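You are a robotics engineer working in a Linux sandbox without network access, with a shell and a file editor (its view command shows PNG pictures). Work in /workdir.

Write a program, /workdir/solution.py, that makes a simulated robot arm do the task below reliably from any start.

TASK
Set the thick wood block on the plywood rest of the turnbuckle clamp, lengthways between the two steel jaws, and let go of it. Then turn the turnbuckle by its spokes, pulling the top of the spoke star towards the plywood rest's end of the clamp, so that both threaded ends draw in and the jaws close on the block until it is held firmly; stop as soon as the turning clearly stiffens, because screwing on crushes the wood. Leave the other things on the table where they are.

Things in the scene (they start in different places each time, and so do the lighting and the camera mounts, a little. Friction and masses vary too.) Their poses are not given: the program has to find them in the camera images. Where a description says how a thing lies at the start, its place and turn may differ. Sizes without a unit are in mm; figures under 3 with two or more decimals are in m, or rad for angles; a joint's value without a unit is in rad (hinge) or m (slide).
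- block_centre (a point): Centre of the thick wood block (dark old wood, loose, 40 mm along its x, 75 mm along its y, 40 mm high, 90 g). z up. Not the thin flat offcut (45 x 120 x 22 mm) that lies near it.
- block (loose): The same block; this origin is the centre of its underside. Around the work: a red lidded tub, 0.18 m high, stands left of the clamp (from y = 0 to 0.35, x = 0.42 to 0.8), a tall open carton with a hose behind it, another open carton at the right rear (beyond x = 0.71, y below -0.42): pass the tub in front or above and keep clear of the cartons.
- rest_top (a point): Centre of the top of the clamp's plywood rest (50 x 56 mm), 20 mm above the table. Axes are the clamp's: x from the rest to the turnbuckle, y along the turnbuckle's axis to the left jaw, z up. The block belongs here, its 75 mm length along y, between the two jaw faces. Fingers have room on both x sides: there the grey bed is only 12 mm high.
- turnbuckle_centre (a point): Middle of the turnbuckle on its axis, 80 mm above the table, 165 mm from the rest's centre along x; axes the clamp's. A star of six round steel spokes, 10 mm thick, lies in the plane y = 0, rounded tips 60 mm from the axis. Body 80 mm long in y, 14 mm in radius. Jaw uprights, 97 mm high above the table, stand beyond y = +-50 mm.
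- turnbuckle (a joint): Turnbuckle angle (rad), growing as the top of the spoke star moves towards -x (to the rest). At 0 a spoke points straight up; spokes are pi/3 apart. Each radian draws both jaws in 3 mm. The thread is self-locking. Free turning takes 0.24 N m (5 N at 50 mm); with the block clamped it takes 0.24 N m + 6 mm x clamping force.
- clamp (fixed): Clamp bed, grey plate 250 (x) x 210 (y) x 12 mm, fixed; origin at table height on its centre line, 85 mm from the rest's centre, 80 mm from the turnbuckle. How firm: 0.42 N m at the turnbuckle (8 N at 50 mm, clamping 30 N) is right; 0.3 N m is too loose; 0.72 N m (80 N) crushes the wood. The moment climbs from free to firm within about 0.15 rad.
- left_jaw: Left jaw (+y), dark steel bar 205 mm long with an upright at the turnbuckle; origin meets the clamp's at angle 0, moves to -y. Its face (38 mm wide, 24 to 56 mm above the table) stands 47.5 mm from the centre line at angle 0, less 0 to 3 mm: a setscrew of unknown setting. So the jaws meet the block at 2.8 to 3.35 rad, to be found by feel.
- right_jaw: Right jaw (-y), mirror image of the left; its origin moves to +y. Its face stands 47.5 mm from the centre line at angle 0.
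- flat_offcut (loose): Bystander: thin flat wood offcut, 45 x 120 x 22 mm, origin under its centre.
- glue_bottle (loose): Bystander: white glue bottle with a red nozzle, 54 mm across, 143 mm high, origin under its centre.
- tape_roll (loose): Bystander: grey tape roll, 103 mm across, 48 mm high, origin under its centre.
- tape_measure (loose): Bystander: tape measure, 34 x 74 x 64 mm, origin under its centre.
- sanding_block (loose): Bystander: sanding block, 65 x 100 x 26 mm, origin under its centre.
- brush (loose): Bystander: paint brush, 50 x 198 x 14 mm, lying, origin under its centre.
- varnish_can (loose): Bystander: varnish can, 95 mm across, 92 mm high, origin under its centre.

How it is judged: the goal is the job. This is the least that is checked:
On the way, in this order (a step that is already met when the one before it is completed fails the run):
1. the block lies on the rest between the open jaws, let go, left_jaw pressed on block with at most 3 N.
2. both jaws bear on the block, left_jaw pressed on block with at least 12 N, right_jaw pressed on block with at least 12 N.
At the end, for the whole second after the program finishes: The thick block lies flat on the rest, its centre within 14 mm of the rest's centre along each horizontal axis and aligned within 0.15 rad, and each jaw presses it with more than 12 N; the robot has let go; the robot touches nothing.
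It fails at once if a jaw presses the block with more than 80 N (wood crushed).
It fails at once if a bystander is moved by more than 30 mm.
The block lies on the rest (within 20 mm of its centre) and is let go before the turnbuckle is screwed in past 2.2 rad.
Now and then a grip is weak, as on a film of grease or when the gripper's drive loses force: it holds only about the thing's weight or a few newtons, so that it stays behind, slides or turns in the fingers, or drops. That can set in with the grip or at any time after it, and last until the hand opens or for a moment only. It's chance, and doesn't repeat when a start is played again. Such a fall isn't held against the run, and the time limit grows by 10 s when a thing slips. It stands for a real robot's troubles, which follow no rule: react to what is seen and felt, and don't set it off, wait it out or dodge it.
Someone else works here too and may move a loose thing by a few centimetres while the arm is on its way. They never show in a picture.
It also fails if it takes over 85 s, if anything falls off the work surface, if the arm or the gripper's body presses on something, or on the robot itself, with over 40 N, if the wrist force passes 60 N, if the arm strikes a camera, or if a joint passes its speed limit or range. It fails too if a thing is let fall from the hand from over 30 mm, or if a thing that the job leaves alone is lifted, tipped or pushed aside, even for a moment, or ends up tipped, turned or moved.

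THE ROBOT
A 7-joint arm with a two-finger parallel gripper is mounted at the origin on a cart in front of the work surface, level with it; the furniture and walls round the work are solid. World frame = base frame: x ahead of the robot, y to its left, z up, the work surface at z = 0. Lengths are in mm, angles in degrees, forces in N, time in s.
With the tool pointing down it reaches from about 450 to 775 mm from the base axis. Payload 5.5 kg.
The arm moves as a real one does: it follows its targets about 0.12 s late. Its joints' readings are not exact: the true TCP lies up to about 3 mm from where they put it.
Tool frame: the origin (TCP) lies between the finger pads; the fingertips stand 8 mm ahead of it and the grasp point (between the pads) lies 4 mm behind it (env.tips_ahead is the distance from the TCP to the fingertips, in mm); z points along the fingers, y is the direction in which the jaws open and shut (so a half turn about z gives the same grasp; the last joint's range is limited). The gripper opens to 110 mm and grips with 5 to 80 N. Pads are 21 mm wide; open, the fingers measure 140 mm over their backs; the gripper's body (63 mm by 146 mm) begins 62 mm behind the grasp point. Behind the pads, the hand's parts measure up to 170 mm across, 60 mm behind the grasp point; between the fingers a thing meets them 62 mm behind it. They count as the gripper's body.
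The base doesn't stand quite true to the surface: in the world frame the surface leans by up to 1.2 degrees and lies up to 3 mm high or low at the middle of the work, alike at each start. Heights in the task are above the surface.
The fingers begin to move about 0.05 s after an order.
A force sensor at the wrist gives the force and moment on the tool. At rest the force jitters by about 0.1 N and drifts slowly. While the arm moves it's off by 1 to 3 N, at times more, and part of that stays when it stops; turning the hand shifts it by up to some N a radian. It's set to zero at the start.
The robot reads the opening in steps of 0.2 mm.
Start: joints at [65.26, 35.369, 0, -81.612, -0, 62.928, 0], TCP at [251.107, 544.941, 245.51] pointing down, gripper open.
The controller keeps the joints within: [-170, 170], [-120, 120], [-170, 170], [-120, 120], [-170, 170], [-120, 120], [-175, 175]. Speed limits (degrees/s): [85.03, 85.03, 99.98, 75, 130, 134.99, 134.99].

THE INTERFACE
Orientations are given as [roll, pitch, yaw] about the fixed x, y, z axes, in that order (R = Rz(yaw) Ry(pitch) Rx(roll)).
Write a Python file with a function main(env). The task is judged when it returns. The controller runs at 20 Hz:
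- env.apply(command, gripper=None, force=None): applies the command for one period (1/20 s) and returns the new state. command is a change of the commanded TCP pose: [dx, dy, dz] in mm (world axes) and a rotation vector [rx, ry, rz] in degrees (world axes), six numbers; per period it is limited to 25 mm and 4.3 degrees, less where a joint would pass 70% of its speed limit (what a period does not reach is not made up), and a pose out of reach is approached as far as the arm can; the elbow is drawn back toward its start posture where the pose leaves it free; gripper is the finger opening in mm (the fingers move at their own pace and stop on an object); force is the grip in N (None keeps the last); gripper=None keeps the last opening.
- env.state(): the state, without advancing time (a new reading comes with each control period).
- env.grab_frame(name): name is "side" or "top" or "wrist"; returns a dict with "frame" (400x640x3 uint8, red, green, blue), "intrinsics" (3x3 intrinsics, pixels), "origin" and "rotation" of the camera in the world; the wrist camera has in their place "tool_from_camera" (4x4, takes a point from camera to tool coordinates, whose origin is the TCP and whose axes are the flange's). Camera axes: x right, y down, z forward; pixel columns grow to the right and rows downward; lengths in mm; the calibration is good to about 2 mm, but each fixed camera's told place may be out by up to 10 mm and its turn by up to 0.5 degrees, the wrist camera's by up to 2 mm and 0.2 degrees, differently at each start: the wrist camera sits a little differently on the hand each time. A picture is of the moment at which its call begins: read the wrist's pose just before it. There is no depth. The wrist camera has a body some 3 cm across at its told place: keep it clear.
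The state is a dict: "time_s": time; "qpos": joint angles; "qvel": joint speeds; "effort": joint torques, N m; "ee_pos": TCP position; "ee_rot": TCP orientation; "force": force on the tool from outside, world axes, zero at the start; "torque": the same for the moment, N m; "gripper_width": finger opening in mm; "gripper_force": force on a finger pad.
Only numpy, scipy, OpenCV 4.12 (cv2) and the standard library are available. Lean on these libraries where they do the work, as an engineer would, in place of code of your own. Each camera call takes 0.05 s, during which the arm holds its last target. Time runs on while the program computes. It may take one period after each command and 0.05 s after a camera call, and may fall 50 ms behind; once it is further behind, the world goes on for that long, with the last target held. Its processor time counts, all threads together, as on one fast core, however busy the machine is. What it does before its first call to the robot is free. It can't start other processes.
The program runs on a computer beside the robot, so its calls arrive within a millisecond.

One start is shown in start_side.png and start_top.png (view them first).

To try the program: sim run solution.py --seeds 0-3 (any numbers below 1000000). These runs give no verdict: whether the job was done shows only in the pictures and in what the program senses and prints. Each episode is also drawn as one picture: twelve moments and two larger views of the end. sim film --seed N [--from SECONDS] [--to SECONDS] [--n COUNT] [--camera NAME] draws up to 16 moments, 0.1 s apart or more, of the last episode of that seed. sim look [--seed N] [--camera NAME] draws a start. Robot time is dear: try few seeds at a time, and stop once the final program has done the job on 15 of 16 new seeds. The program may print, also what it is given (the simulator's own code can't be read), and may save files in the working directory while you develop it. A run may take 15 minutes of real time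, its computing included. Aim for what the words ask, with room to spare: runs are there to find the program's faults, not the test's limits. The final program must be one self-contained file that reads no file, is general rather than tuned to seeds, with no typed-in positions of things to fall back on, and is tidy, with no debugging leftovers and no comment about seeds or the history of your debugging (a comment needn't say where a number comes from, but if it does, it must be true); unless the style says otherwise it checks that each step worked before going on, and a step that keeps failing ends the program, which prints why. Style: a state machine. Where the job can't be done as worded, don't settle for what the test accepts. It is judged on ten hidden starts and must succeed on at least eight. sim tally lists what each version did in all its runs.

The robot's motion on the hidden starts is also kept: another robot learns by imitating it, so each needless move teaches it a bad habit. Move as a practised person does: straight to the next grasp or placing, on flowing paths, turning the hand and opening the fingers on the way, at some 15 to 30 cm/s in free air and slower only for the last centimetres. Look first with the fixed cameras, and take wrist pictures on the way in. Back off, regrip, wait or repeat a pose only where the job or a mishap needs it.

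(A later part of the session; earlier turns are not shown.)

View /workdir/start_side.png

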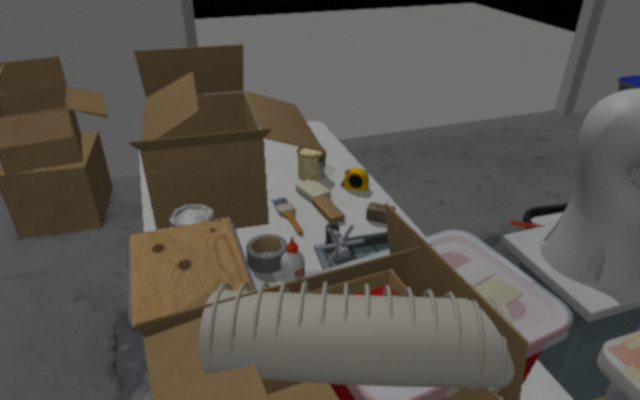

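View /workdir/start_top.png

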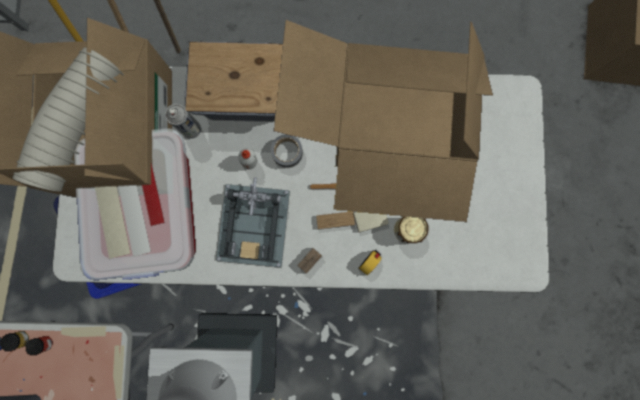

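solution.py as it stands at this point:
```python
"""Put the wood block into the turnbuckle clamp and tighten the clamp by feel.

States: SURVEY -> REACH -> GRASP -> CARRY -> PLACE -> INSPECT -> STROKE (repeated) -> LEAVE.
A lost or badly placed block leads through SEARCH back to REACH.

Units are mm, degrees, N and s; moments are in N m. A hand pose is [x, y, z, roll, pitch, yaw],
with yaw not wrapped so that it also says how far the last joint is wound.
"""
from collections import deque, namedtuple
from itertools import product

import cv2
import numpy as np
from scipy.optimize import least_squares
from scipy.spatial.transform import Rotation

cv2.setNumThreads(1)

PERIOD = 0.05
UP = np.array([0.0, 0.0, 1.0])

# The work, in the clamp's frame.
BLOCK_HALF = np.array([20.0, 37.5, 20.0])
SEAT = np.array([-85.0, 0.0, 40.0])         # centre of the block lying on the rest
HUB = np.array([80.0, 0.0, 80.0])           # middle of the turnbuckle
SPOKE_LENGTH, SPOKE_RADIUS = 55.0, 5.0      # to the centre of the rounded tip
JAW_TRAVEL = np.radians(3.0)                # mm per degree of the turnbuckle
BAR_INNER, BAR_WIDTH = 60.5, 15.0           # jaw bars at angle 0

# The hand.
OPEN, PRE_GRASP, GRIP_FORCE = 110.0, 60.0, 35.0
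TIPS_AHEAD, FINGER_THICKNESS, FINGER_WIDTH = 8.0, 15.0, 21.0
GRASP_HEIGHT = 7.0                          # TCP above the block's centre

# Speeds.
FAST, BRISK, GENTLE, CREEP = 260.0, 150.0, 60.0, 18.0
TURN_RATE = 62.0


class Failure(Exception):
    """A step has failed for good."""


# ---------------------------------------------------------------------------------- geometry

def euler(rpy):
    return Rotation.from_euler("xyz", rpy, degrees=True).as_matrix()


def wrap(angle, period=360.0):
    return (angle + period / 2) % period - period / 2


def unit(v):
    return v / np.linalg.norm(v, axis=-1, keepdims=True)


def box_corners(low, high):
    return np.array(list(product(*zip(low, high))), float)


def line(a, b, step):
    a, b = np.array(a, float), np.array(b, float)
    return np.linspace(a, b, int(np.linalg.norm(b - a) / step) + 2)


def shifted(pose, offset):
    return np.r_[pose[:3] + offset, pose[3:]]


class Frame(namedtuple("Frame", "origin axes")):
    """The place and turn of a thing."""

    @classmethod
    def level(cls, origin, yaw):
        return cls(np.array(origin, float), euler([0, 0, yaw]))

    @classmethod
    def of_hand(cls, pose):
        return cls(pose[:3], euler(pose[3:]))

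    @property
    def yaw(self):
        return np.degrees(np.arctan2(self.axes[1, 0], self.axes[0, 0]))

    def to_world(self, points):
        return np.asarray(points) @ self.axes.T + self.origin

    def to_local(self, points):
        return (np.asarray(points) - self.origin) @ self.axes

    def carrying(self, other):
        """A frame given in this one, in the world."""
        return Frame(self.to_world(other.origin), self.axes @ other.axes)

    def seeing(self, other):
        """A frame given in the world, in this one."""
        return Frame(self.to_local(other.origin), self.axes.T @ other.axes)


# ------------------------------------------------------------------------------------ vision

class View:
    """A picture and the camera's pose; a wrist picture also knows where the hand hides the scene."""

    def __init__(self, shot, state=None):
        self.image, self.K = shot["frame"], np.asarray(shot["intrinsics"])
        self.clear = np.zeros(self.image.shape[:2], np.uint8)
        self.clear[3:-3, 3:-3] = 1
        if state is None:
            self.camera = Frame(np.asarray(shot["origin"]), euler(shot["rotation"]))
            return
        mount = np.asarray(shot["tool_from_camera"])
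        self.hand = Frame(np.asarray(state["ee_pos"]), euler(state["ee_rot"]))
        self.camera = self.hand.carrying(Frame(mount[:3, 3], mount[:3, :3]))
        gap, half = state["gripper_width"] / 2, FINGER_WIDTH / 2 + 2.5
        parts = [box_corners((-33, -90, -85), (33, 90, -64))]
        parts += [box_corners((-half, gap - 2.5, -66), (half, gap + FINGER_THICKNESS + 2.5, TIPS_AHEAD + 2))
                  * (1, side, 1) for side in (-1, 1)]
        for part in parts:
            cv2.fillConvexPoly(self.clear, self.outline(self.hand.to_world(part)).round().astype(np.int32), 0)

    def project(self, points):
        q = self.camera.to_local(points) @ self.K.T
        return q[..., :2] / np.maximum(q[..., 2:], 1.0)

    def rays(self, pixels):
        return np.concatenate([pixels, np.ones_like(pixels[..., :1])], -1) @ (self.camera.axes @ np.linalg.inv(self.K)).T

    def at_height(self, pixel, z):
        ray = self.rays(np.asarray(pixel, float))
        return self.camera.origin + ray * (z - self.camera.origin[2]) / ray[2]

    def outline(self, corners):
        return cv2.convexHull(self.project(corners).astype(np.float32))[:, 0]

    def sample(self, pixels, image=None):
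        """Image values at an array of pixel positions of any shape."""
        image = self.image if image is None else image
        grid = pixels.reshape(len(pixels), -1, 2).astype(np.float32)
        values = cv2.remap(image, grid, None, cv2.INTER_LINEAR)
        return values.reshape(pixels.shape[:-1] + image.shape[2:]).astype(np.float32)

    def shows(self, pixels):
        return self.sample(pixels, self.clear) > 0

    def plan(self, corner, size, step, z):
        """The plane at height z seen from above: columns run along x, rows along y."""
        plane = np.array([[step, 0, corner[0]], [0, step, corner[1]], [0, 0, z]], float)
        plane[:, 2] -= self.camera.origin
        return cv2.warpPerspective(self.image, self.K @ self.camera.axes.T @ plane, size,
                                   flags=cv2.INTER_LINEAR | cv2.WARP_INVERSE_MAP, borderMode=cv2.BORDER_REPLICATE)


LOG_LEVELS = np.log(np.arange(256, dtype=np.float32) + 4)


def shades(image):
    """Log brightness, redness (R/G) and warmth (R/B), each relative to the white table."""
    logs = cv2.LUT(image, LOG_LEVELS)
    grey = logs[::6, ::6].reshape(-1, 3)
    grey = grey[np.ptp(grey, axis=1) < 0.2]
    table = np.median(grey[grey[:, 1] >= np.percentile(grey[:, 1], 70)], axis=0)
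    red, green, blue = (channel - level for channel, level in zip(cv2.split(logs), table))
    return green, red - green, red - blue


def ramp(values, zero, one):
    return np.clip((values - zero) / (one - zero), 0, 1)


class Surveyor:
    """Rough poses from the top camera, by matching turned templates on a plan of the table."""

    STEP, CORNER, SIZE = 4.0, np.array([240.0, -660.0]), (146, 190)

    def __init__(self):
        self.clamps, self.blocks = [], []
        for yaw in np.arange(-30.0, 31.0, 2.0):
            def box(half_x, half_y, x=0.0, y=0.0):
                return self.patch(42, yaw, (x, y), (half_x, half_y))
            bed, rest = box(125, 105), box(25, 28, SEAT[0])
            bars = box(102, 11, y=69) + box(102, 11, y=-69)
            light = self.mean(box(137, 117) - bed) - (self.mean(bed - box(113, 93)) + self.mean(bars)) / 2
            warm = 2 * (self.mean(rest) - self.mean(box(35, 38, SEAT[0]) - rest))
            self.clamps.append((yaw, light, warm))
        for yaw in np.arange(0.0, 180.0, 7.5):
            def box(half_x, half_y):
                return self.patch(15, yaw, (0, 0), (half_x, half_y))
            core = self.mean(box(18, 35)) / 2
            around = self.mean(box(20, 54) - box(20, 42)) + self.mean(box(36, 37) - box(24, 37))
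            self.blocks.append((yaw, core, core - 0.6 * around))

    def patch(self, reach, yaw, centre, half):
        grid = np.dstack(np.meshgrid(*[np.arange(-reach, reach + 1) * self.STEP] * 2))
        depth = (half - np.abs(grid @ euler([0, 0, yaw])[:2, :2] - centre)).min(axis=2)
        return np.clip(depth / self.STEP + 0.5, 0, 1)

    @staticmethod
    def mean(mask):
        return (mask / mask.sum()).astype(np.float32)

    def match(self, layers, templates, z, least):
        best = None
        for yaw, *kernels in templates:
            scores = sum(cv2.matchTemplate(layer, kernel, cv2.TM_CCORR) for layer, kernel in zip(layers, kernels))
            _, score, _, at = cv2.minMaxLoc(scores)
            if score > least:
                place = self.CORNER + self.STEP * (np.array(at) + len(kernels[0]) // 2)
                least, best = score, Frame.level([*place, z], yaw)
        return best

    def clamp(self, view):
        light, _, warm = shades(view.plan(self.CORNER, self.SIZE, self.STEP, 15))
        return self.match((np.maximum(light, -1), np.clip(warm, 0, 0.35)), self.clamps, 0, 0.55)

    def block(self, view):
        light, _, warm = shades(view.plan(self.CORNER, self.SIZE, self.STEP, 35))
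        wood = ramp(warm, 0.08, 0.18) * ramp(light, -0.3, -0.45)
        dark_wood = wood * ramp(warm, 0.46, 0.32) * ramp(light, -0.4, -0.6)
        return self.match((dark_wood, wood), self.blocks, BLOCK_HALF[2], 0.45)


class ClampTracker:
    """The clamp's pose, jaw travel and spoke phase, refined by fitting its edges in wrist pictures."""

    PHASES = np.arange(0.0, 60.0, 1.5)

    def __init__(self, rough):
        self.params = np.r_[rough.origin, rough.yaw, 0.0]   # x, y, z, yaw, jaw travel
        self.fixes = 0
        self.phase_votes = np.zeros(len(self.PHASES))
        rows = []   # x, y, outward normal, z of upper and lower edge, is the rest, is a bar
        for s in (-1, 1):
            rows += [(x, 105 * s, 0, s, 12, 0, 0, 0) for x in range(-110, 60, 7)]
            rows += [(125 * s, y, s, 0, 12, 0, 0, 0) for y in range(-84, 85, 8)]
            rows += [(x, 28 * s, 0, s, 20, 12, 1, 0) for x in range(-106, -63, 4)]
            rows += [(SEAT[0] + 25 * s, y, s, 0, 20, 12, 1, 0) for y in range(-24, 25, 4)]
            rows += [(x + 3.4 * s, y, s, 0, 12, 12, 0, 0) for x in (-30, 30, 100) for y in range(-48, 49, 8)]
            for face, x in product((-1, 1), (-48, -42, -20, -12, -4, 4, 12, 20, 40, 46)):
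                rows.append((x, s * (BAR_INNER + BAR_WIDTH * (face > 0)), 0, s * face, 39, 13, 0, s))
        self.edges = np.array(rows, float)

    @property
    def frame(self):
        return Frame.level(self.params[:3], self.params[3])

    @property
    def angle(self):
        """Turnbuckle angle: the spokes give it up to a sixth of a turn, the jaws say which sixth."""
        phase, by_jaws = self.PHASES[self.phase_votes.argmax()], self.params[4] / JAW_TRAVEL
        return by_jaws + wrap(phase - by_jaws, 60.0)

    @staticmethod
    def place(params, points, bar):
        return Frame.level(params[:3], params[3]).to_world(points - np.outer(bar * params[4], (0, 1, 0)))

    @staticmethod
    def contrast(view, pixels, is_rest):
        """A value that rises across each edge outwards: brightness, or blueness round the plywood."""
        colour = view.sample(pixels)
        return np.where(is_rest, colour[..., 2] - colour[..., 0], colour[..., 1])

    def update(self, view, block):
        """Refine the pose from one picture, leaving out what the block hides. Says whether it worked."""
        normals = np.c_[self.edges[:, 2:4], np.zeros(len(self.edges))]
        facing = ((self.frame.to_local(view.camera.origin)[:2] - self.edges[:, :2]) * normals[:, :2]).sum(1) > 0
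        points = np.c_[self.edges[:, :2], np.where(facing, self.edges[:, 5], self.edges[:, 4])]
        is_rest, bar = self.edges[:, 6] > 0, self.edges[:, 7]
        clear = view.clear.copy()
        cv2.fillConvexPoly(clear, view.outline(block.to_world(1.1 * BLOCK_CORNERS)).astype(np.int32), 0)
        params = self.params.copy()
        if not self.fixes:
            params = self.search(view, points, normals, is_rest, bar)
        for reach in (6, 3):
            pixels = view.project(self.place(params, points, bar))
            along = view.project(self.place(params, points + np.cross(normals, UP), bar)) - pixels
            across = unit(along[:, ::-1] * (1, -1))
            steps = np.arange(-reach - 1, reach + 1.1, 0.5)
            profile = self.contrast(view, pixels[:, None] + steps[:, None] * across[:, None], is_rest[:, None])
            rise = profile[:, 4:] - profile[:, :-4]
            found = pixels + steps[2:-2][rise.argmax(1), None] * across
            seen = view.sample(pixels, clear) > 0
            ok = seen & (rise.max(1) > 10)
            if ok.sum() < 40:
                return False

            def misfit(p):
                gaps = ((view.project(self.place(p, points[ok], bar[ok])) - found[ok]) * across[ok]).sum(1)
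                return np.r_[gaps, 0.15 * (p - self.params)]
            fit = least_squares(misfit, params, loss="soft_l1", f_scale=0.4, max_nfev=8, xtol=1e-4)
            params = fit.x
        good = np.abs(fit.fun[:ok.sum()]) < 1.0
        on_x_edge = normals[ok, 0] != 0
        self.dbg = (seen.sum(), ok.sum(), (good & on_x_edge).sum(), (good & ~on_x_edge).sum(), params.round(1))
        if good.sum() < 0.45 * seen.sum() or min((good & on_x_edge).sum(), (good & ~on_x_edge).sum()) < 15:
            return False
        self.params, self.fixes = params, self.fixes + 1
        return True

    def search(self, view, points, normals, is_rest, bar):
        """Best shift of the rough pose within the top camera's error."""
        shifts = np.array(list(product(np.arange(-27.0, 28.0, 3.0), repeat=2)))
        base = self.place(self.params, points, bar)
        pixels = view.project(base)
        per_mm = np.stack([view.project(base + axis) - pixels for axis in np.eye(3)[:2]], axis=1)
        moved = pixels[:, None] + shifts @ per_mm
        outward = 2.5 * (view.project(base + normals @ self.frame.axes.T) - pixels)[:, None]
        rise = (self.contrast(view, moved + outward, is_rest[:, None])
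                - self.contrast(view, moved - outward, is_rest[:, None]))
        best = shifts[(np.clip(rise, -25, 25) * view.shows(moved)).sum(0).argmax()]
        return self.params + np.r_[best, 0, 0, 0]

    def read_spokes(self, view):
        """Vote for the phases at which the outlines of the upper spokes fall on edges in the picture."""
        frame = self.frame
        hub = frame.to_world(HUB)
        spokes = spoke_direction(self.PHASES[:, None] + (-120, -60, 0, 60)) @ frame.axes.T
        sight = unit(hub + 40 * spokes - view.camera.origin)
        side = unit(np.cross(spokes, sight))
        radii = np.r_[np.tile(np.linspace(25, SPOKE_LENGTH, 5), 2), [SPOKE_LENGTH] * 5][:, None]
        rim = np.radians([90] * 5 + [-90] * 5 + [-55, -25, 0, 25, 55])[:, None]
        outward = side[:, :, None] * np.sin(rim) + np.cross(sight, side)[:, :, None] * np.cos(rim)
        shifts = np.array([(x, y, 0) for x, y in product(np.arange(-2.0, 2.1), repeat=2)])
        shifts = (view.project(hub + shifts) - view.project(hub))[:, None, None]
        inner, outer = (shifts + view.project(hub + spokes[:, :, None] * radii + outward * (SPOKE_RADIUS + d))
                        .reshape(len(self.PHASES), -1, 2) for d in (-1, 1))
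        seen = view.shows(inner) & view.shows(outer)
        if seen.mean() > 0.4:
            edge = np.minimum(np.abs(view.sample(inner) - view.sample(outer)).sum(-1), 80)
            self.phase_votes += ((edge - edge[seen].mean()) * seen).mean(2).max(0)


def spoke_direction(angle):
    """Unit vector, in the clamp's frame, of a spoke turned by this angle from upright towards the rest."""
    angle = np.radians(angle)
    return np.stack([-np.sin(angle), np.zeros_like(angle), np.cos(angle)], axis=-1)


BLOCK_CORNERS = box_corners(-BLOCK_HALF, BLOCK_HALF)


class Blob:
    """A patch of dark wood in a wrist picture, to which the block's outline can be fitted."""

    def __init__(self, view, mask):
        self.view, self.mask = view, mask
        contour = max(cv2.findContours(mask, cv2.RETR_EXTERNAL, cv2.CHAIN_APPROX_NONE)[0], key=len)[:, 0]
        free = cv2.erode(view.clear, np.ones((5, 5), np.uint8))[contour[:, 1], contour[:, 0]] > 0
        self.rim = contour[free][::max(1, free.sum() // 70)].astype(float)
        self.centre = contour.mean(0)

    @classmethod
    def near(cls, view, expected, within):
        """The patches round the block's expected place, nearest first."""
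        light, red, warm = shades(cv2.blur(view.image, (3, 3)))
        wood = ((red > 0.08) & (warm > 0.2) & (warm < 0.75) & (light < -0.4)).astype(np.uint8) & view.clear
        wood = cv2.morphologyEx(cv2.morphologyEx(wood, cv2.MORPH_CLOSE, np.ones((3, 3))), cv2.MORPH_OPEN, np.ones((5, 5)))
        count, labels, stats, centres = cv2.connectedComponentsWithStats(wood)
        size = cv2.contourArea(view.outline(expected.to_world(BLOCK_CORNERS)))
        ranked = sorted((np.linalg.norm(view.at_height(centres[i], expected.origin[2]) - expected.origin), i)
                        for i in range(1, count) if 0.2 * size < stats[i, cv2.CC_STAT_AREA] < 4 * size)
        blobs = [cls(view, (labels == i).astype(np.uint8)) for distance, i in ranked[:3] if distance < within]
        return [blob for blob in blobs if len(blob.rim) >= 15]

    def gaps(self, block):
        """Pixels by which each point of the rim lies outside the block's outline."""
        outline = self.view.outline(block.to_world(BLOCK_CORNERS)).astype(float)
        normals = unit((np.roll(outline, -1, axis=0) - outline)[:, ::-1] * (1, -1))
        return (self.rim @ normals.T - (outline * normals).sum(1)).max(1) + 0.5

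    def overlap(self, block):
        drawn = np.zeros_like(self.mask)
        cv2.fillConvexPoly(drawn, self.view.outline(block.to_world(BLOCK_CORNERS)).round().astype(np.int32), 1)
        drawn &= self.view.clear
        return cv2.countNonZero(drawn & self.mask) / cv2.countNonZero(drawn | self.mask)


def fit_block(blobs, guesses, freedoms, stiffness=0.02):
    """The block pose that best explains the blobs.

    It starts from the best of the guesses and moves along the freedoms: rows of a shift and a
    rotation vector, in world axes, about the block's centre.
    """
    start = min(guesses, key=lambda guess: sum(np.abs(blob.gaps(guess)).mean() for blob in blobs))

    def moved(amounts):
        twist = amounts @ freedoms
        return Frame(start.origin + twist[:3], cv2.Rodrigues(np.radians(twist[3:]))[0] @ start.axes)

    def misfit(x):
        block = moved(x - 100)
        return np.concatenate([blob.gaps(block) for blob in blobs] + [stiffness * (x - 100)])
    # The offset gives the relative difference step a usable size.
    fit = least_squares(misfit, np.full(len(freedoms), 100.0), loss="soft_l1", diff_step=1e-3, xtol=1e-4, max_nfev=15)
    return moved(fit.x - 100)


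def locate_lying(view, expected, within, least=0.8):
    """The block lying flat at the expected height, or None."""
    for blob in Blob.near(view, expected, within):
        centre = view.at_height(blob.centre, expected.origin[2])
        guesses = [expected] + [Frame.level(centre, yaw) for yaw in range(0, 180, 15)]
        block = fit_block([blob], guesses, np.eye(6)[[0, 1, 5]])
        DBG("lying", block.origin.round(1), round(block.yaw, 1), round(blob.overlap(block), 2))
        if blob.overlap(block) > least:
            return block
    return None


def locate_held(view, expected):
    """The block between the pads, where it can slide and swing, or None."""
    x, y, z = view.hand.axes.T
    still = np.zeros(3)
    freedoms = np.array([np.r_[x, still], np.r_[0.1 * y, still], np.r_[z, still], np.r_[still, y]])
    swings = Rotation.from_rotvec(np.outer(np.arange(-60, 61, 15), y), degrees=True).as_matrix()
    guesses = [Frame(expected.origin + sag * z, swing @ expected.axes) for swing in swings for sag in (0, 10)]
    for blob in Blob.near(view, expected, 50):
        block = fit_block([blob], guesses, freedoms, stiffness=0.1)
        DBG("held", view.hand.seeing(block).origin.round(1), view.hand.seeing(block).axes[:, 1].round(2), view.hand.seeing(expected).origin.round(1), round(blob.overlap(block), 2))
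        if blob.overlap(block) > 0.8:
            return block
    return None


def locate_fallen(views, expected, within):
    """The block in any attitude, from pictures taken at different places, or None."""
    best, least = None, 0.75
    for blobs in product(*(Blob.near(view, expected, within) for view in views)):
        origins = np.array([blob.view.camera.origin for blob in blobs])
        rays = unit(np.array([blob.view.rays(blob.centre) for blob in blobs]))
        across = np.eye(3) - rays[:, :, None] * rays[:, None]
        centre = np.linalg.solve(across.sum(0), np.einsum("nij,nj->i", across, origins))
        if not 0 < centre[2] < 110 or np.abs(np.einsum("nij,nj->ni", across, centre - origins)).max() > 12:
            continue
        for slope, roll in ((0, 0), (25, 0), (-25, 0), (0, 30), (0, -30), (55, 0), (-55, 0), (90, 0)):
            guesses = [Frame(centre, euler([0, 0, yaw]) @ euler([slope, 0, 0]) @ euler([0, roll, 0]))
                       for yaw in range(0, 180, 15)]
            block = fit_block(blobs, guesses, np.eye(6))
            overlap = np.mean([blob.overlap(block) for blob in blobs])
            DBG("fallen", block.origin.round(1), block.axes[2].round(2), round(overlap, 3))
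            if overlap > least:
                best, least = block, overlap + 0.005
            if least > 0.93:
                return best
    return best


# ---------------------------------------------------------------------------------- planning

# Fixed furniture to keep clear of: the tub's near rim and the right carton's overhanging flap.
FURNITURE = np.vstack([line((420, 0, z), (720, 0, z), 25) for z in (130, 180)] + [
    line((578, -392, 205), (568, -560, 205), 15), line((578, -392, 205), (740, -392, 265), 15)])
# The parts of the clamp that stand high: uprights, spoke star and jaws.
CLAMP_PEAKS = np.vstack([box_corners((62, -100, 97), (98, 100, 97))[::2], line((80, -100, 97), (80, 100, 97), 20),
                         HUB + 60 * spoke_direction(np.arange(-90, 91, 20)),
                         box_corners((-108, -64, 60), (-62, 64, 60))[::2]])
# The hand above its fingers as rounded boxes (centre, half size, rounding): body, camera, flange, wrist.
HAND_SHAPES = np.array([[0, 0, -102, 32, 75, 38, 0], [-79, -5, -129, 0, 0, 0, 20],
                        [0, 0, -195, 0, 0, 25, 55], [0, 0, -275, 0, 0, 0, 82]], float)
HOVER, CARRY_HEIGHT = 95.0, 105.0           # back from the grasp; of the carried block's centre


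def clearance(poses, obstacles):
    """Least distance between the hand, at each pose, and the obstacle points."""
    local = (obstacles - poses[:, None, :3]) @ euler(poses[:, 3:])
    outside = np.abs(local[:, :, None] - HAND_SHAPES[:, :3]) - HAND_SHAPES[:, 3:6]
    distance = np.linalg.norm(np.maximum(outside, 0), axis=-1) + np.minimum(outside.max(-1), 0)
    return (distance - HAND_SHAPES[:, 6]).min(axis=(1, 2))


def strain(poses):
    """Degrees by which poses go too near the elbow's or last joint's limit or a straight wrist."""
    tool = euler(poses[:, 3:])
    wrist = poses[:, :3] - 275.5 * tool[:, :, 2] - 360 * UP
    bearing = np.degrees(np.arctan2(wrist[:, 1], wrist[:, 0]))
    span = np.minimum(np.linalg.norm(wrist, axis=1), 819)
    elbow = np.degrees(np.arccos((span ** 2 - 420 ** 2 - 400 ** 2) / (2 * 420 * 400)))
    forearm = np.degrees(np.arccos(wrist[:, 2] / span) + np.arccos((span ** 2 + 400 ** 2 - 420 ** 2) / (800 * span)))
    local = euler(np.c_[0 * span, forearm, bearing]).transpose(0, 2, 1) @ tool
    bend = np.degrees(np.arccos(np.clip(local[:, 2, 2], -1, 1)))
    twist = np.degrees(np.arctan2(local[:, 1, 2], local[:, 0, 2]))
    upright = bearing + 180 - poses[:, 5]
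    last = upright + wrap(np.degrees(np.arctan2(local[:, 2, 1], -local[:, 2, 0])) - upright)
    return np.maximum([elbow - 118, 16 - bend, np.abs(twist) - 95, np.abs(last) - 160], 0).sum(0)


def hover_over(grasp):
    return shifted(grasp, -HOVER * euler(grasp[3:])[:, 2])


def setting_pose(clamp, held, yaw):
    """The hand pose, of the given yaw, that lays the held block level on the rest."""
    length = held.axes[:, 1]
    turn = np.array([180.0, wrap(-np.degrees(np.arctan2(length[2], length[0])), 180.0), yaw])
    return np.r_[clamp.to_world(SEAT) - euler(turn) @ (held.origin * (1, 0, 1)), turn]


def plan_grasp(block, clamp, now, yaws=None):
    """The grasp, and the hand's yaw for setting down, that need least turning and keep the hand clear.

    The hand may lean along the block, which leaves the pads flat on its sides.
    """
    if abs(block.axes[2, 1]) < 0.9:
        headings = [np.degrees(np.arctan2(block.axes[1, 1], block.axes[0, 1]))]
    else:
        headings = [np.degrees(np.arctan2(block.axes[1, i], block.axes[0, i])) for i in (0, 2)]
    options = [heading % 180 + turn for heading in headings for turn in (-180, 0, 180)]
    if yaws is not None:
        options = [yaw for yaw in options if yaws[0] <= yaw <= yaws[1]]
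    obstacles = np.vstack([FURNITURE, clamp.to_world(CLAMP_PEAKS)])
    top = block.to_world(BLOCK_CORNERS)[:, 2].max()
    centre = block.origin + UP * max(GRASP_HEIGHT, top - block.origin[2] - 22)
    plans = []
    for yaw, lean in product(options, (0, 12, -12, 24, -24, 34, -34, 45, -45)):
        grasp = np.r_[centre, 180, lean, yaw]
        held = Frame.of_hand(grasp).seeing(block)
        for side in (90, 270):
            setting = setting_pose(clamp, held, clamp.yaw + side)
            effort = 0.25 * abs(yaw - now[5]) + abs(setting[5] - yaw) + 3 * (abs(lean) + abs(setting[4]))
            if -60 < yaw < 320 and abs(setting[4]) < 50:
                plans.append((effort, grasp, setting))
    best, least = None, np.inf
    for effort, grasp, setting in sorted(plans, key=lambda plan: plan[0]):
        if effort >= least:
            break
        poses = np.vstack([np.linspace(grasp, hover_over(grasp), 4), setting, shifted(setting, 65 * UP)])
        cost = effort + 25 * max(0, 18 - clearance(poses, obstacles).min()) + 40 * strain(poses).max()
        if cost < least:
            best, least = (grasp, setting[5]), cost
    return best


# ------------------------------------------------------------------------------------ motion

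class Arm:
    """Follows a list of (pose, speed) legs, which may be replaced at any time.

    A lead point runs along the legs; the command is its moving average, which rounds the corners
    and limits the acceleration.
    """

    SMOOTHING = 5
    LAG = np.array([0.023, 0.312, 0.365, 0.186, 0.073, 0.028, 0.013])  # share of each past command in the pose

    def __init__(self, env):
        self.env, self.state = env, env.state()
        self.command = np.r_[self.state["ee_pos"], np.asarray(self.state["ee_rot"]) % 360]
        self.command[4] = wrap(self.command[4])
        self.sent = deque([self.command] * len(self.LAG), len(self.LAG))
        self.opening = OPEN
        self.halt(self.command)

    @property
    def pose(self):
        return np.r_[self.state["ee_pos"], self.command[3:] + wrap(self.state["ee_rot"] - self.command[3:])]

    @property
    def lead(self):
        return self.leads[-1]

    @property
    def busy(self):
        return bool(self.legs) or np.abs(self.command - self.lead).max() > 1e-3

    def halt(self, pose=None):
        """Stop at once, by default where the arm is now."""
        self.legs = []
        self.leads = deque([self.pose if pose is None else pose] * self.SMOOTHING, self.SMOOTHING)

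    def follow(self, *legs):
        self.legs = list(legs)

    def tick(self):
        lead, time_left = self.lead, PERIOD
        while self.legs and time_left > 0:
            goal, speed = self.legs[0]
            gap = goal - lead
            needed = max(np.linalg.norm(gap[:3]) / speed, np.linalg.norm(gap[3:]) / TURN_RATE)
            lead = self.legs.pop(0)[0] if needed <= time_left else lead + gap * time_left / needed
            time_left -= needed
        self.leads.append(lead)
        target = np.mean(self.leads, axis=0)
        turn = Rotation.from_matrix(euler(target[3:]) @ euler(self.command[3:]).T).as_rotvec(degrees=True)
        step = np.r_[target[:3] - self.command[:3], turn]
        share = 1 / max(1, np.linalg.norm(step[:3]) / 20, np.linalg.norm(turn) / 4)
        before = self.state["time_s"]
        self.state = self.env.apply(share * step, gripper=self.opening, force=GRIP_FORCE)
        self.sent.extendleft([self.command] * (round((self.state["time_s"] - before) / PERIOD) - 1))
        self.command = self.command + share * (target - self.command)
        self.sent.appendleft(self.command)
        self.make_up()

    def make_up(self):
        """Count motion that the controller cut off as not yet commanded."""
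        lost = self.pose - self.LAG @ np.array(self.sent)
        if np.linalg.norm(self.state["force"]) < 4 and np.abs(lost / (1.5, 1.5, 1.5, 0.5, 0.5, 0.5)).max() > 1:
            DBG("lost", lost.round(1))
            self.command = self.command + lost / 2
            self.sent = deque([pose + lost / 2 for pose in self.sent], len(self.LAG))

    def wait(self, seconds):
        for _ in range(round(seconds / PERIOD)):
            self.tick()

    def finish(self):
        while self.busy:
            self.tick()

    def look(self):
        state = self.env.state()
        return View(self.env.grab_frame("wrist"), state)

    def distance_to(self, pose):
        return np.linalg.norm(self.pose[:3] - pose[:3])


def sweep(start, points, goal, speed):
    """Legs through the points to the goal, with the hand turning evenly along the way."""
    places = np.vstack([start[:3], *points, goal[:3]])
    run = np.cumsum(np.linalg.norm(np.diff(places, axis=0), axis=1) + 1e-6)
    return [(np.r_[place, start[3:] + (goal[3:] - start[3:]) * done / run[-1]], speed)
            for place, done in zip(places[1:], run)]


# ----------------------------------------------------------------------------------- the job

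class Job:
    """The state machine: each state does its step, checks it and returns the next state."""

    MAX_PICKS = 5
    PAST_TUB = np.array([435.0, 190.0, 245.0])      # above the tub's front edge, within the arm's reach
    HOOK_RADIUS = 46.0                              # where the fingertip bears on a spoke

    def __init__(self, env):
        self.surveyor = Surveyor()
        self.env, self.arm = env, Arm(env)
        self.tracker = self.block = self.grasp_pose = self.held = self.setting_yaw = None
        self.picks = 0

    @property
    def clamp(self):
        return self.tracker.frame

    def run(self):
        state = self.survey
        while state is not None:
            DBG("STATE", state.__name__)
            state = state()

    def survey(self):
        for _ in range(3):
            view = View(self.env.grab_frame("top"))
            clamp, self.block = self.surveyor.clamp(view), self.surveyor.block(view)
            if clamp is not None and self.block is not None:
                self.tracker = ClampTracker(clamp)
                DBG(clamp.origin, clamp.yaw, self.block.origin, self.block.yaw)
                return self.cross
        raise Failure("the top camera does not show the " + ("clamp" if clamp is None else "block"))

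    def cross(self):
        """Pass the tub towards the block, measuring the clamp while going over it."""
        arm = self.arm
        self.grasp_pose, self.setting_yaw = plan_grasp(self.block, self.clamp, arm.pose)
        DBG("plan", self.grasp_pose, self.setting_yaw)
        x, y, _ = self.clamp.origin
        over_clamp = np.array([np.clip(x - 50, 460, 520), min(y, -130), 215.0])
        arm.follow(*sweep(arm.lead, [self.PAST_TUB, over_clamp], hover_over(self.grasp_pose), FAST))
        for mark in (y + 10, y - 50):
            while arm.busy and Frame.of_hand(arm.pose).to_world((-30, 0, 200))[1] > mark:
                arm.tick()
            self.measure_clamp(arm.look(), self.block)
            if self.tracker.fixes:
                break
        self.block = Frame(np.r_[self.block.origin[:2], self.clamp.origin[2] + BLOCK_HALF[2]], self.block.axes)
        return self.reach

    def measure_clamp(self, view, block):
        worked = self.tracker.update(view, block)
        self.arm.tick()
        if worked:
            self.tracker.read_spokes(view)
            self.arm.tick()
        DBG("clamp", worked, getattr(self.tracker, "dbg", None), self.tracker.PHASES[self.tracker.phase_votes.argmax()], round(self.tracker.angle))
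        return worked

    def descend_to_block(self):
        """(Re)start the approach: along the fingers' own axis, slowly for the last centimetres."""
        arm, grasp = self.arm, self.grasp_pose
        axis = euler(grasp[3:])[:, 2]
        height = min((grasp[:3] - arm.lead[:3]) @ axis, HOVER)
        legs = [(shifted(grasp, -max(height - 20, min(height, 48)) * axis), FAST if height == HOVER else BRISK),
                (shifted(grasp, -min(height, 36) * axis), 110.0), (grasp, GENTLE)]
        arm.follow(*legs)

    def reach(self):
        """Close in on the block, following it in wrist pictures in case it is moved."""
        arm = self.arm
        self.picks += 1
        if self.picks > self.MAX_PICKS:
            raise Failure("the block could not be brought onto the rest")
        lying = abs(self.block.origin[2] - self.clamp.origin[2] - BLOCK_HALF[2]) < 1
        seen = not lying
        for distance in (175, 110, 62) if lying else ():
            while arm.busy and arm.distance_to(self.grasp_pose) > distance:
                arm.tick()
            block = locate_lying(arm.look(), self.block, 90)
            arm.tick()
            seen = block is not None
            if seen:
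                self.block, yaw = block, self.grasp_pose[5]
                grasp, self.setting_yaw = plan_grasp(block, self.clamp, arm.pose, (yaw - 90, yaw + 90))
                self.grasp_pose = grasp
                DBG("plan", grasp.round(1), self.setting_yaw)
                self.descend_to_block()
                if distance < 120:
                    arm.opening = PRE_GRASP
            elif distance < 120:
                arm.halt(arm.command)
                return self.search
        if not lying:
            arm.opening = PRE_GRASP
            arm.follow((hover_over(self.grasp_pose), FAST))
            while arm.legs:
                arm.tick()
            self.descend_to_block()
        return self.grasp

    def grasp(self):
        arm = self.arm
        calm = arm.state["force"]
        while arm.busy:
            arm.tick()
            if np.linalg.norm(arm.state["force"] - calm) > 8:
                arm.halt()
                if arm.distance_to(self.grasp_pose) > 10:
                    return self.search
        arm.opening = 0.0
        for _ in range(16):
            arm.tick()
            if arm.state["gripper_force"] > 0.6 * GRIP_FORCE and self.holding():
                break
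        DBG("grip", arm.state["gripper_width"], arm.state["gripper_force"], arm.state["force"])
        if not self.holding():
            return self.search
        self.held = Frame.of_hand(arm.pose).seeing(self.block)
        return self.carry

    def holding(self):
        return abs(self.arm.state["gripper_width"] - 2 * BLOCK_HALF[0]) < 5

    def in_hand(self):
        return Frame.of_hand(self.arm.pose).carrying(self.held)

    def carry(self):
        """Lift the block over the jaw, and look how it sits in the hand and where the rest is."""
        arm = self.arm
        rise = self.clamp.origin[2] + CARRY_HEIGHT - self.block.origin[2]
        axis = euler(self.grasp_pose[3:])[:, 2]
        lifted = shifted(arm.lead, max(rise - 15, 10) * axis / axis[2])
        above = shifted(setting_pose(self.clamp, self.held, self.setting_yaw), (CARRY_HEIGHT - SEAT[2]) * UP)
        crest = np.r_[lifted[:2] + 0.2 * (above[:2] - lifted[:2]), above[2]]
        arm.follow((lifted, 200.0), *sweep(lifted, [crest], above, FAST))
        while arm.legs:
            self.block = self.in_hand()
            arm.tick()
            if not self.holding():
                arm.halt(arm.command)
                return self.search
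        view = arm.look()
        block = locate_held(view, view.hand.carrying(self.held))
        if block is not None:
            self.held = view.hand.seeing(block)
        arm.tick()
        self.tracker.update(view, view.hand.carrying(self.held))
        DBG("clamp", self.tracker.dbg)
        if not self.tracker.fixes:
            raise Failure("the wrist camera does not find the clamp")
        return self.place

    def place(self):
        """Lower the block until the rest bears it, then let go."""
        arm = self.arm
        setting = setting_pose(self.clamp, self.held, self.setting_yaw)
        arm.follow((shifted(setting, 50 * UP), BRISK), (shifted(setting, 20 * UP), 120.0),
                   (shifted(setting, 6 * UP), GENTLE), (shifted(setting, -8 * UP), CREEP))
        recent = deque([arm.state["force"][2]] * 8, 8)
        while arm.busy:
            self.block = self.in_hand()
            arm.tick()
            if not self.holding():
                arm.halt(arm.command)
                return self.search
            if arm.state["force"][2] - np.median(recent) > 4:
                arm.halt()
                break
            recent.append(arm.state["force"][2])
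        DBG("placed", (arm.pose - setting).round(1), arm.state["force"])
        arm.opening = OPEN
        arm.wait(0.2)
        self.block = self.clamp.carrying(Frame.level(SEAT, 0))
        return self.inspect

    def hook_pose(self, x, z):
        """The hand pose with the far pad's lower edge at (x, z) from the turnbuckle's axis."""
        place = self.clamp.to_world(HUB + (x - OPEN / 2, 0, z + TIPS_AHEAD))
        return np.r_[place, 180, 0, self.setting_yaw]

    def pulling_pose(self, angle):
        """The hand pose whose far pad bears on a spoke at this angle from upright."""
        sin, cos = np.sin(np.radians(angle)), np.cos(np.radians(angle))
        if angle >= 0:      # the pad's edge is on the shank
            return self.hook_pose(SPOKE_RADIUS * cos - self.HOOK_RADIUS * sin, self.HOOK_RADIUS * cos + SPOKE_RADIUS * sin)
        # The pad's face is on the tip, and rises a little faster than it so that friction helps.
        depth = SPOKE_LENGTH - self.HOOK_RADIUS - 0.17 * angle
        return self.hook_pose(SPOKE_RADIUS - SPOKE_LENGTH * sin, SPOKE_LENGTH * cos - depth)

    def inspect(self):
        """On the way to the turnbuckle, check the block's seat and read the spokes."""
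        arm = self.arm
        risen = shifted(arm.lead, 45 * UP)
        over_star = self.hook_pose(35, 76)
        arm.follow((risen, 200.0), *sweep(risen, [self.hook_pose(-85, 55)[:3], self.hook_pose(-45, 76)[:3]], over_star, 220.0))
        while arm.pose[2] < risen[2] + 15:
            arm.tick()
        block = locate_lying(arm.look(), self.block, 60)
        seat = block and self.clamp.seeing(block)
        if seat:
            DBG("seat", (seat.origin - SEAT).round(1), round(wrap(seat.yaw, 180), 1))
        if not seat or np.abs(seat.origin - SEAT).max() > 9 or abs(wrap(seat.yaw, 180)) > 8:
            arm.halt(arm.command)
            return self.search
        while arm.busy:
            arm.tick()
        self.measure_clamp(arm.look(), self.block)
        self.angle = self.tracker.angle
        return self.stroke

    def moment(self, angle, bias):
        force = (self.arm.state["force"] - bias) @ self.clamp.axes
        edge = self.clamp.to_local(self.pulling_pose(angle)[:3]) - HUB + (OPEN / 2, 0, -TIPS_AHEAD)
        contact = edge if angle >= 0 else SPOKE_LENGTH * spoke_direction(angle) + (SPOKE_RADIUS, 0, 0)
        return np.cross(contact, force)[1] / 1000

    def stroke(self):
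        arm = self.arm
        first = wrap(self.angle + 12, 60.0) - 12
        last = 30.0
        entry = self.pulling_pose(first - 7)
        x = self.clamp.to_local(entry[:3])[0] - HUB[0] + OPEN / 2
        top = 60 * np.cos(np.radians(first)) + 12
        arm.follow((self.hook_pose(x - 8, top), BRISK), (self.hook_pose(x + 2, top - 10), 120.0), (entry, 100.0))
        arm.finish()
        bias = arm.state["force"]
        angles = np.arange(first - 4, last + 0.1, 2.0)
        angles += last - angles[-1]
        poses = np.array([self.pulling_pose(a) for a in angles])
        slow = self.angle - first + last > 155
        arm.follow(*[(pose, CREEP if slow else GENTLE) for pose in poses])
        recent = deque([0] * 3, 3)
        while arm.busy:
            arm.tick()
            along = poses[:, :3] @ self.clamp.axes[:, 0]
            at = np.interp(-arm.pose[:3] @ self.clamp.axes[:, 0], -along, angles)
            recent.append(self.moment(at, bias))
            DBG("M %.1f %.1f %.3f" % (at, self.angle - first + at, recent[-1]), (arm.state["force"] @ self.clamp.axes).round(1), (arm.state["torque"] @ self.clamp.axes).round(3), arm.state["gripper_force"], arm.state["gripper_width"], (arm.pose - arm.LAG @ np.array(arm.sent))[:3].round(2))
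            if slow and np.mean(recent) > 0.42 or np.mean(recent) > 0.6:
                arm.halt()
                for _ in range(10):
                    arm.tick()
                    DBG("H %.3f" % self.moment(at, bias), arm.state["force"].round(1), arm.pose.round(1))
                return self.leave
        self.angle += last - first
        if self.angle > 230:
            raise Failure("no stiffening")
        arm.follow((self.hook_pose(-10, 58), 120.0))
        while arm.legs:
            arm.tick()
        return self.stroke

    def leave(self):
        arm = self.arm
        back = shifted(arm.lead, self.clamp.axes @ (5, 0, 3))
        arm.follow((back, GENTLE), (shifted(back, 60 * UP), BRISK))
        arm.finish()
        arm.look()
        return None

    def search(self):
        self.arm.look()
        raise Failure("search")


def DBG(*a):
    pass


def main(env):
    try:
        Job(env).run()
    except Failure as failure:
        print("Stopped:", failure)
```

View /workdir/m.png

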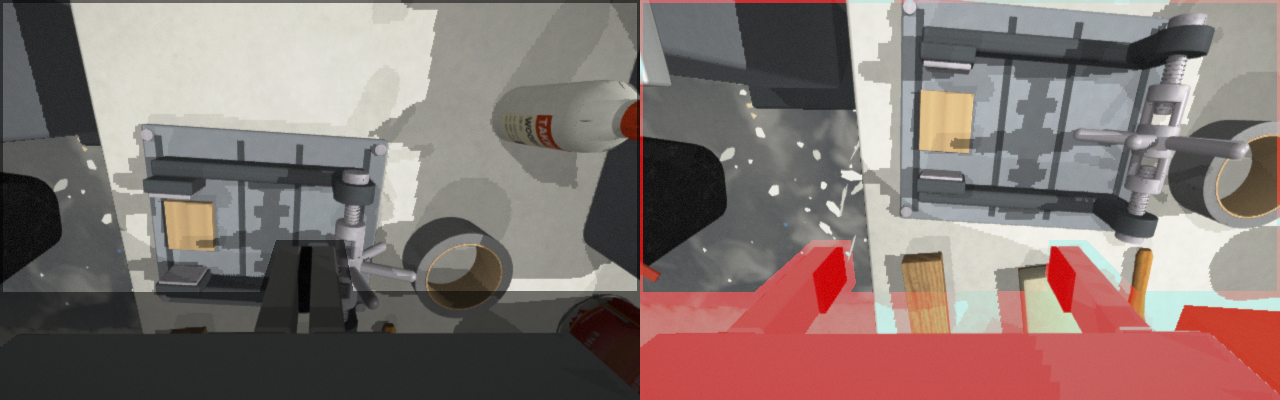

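```bash
cd /workdir; sed -i 's/box_corners((-33, -90, -85), (33, 90, -64))/box_corners((-26, -90, -85), (26, 90, -70))/; s/gap - 2.5, -66)/gap - 2.5, -70)/' solution.py
cat > t7.py <<'E'
from solution import *
import pickle,glob,time,cProfile,pstats
o=pickle.load(open(sorted(glob.glob('d/p1*'))[0],'rb'))
V=[View(f,s) for s,f in o['w']]
S=Surveyor()
def f():
    for k in range(2):
        t=time.process_time();w=time.time();c=S.clamp(View(o['top']));b=S.block(View(o['top']));print(time.process_time()-t,time.time()-w)
        t=time.process_time();w=time.time();T=ClampTracker(c);T.update(V[6],b);print(time.process_time()-t,time.time()-w)
        t=time.process_time();w=time.time();locate_lying(V[12],b,90);print(time.process_time()-t,time.time()-w)
cProfile.run('f()','pf');pstats.Stats('pf').sort_stats('tottime').print_stats(8)
E
python3 t7.py
```

```text
0.7376636109999999 0.78444504737854
1.0584686810000004 1.2702152729034424
0.8531253269999999 0.8815100193023682
0.7254942 0.829169511795044
0.6519093179999995 0.7717866897583008
0.028886673000000584 0.02889084815979004
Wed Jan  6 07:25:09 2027    pf

         25938 function calls (25862 primitive calls) in 4.566 seconds

   Ordered by: internal time
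   List reduced from 324 to 8 due to restriction <8>

   ncalls  tottime  percall  cumtime  percall filename:lineno(function)
      220    1.348    0.006    1.348    0.006 {matchTemplate}
        2    1.063    0.531    1.955    0.977 /workdir/solution.py:301(search)
        6    1.030    0.172    1.030    0.172 {split}
      480    0.800    0.002    0.800    0.002 {method 'astype' of 'numpy.ndarray' objects}
       14    0.090    0.006    0.090    0.006 {remap}
        6    0.047    0.008    0.047    0.008 {LUT}
        2    0.024    0.012    2.038    1.019 /workdir/solution.py:264(update)
      182    0.015    0.000    0.018    0.000 /workdir/solution.py:46(euler)
```

```bash
cd /workdir; python3 - <<'E'
s=open('solution.py').read()
a=s.index('    STEP, CORNER, SIZE =');b=s.index('    def clamp(self, view):')
s=s[:a]+'''    STEP, CORNER, SIZE = 4.0, np.array([240.0, -660.0]), (144, 192)

    def __init__(self):
        # Offsets from a template's centre, which lies at index 0 as the Fourier transform wants it.
        self.grid = np.dstack(np.meshgrid(*(fft.fftfreq(n, 1 / n) * self.STEP for n in self.SIZE)))
        self.clamps, self.blocks = [], []
        for yaw in np.arange(-30.0, 31.0, 2.0):
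            box = partial(self.patch, yaw)
            bed, rest = box(125, 105), box(25, 28, SEAT[0])
            bars = box(102, 11, y=69) + box(102, 11, y=-69)
            light = self.mean(box(137, 117) - bed) - (self.mean(bed - box(113, 93)) + self.mean(bars)) / 2
            warm = 2 * (self.mean(rest) - self.mean(box(35, 38, SEAT[0]) - rest))
            self.clamps.append((yaw, light, warm))
        for yaw in np.arange(0.0, 180.0, 7.5):
            box = partial(self.patch, yaw)
            core = self.mean(box(18, 35)) / 2
            around = self.mean(box(20, 54) - box(20, 42)) + self.mean(box(36, 37) - box(24, 37))
            self.blocks.append((yaw, core, core - 0.6 * around))

    def patch(self, yaw, half_x, half_y, x=0.0, y=0.0):
        depth = ((half_x, half_y) - np.abs(self.grid @ euler([0, 0, yaw])[:2, :2] - (x, y))).min(axis=2)
        return np.clip(depth / self.STEP + 0.5, 0, 1).astype(np.float32)

    @staticmethod
    def mean(mask):
        """The spectrum that averages a layer under the mask."""
        return fft.rfft2(mask / mask.sum()).conj()

    def match(self, layers, templates, z, least):
        spectra, best = [fft.rfft2(layer) for layer in layers], None
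        for yaw, *kernels in templates:
            scores = fft.irfft2(sum(spectrum * kernel for spectrum, kernel in zip(spectra, kernels)))
            _, score, _, at = cv2.minMaxLoc(scores)
            if score > least:
                least, best = score, Frame.level([*self.CORNER + self.STEP * np.array(at), z], yaw)
        return best

'''+s[b:]
s=s.replace('from itertools import product','from functools import partial\nfrom itertools import product').replace('from scipy.optimize','from scipy import fft\nfrom scipy.optimize')
open('solution.py','w').write(s)
E
python3 t7.py | head -20; cat solution.py wrap.txt > dev.py; sim run dev.py --seeds 0
```

```text
0.030418495000000156 0.03342461585998535
0.48921547499999996 0.551203727722168
0.6468963209999998 0.6847751140594482
0.022992557000000247 0.0229952335357666
0.034968650999999795 0.03713035583496094
0.03761924299999997 0.04381418228149414
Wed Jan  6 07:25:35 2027    pf

         30392 function calls (30316 primitive calls) in 1.374 seconds

   Ordered by: internal time
   List reduced from 339 to 8 due to restriction <8>

   ncalls  tottime  percall  cumtime  percall filename:lineno(function)
        6    0.654    0.109    0.654    0.109 {split}
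      480    0.417    0.001    0.417    0.001 {method 'astype' of 'numpy.ndarray' objects}
       14    0.065    0.005    0.065    0.005 {remap}
      110    0.019    0.000    0.019    0.000 {built-in method scipy.fft._pocketfft.pypocketfft.c2r}
        2    0.018    0.009    0.511    0.256 /workdir/solution.py:302(search)
        2    0.012    0.006    0.584    0.292 /workdir/solution.py:265(update)
seed 0: ran (18.6 s)
  peaks (forces smoothed over 0.04 s; joint_speed as a share of its limit): {'wrist_N': 26.6, 'joint_speed': 0.58}
  printed:
    d/r_9220520390 T=17.2 slow: [(0.1, 97), (3.65, 690), (3.7, 373), (3.95, 1945), (4.3, 429), (4.7, 622), (7.0, 544), (9.4, 82)]
    0.00 STATE survey
    0.00 [ 560. -200.    0.] -13.999999999999998 [ 488. -408.   20.] 150.0
    0.00 STATE cross
    0.00 plan [ 488. -408.   27.  180.   12.  240.] 256.0
    3.70 clamp True (np.int64(260), np.int64(233), np.int64(82), np.int64(87), array([ 558.7, -200.6,    1.5,  -12.6,    0.4])) 52.5 -8
    3.70 STATE reach
    3.85 lying [ 482.  -411.7   21.5] 148.2 0.92
    3.95 plan [ 482.  -411.7   28.5  180.    12.   238.2] 257.39554291123244
    4.20 lying [ 483.  -410.2   21.5] 146.4 0.89
    4.30 plan [ 483.  -410.2   28.5  180.    12.   236.4] 257.39554291123244
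    4.60 lying [ 483.7 -410.1   21.5] 146.6 0.93
    4.70 plan [ 483.7 -410.1   28.5  180.    12.   236.6] 257.39554291123244
    4.70 STATE grasp
    5.60 grip 39.93 34.998897314071655 [-0.08 -0.59  3.85]
    5.60 STATE carry
    6.90 held [ 3.  -0.  10.4] [ 0.98  0.   -0.21] [ 1.5 -0.1  7. ] 0.98
    7.00 clamp (np.int64(217), np.int64(179), np.int64(86), np.int64(69), array([ 559.1, -200.9,   -0.1,  -12.6,   -0.2]))
    7.00 STATE place
    8.55 placed [-0.   0.  -7.3 -0.   0.   0. ] [-1.42  0.17  2.04]
    8.75 STATE inspect
    9.30 lying [ 476.8 -182.4   39.9] -12.8 0.95
    9.30 seat [0.7 0.2 0. ] -0.2
    10.25 clamp True (np.int64(201), np.int64(166), np.int64(66), np.int64(55), array([ 558.6, -199.7,    0.8,  -12.7,    0.1])) 54.0 -6
    10.25 STATE stroke
    11.95 STATE stroke
    14.20 STATE stroke
    16.55 STATE leave
seed 0 drawn, picture: /workdir/pics/film_4_0.png
1 run
```

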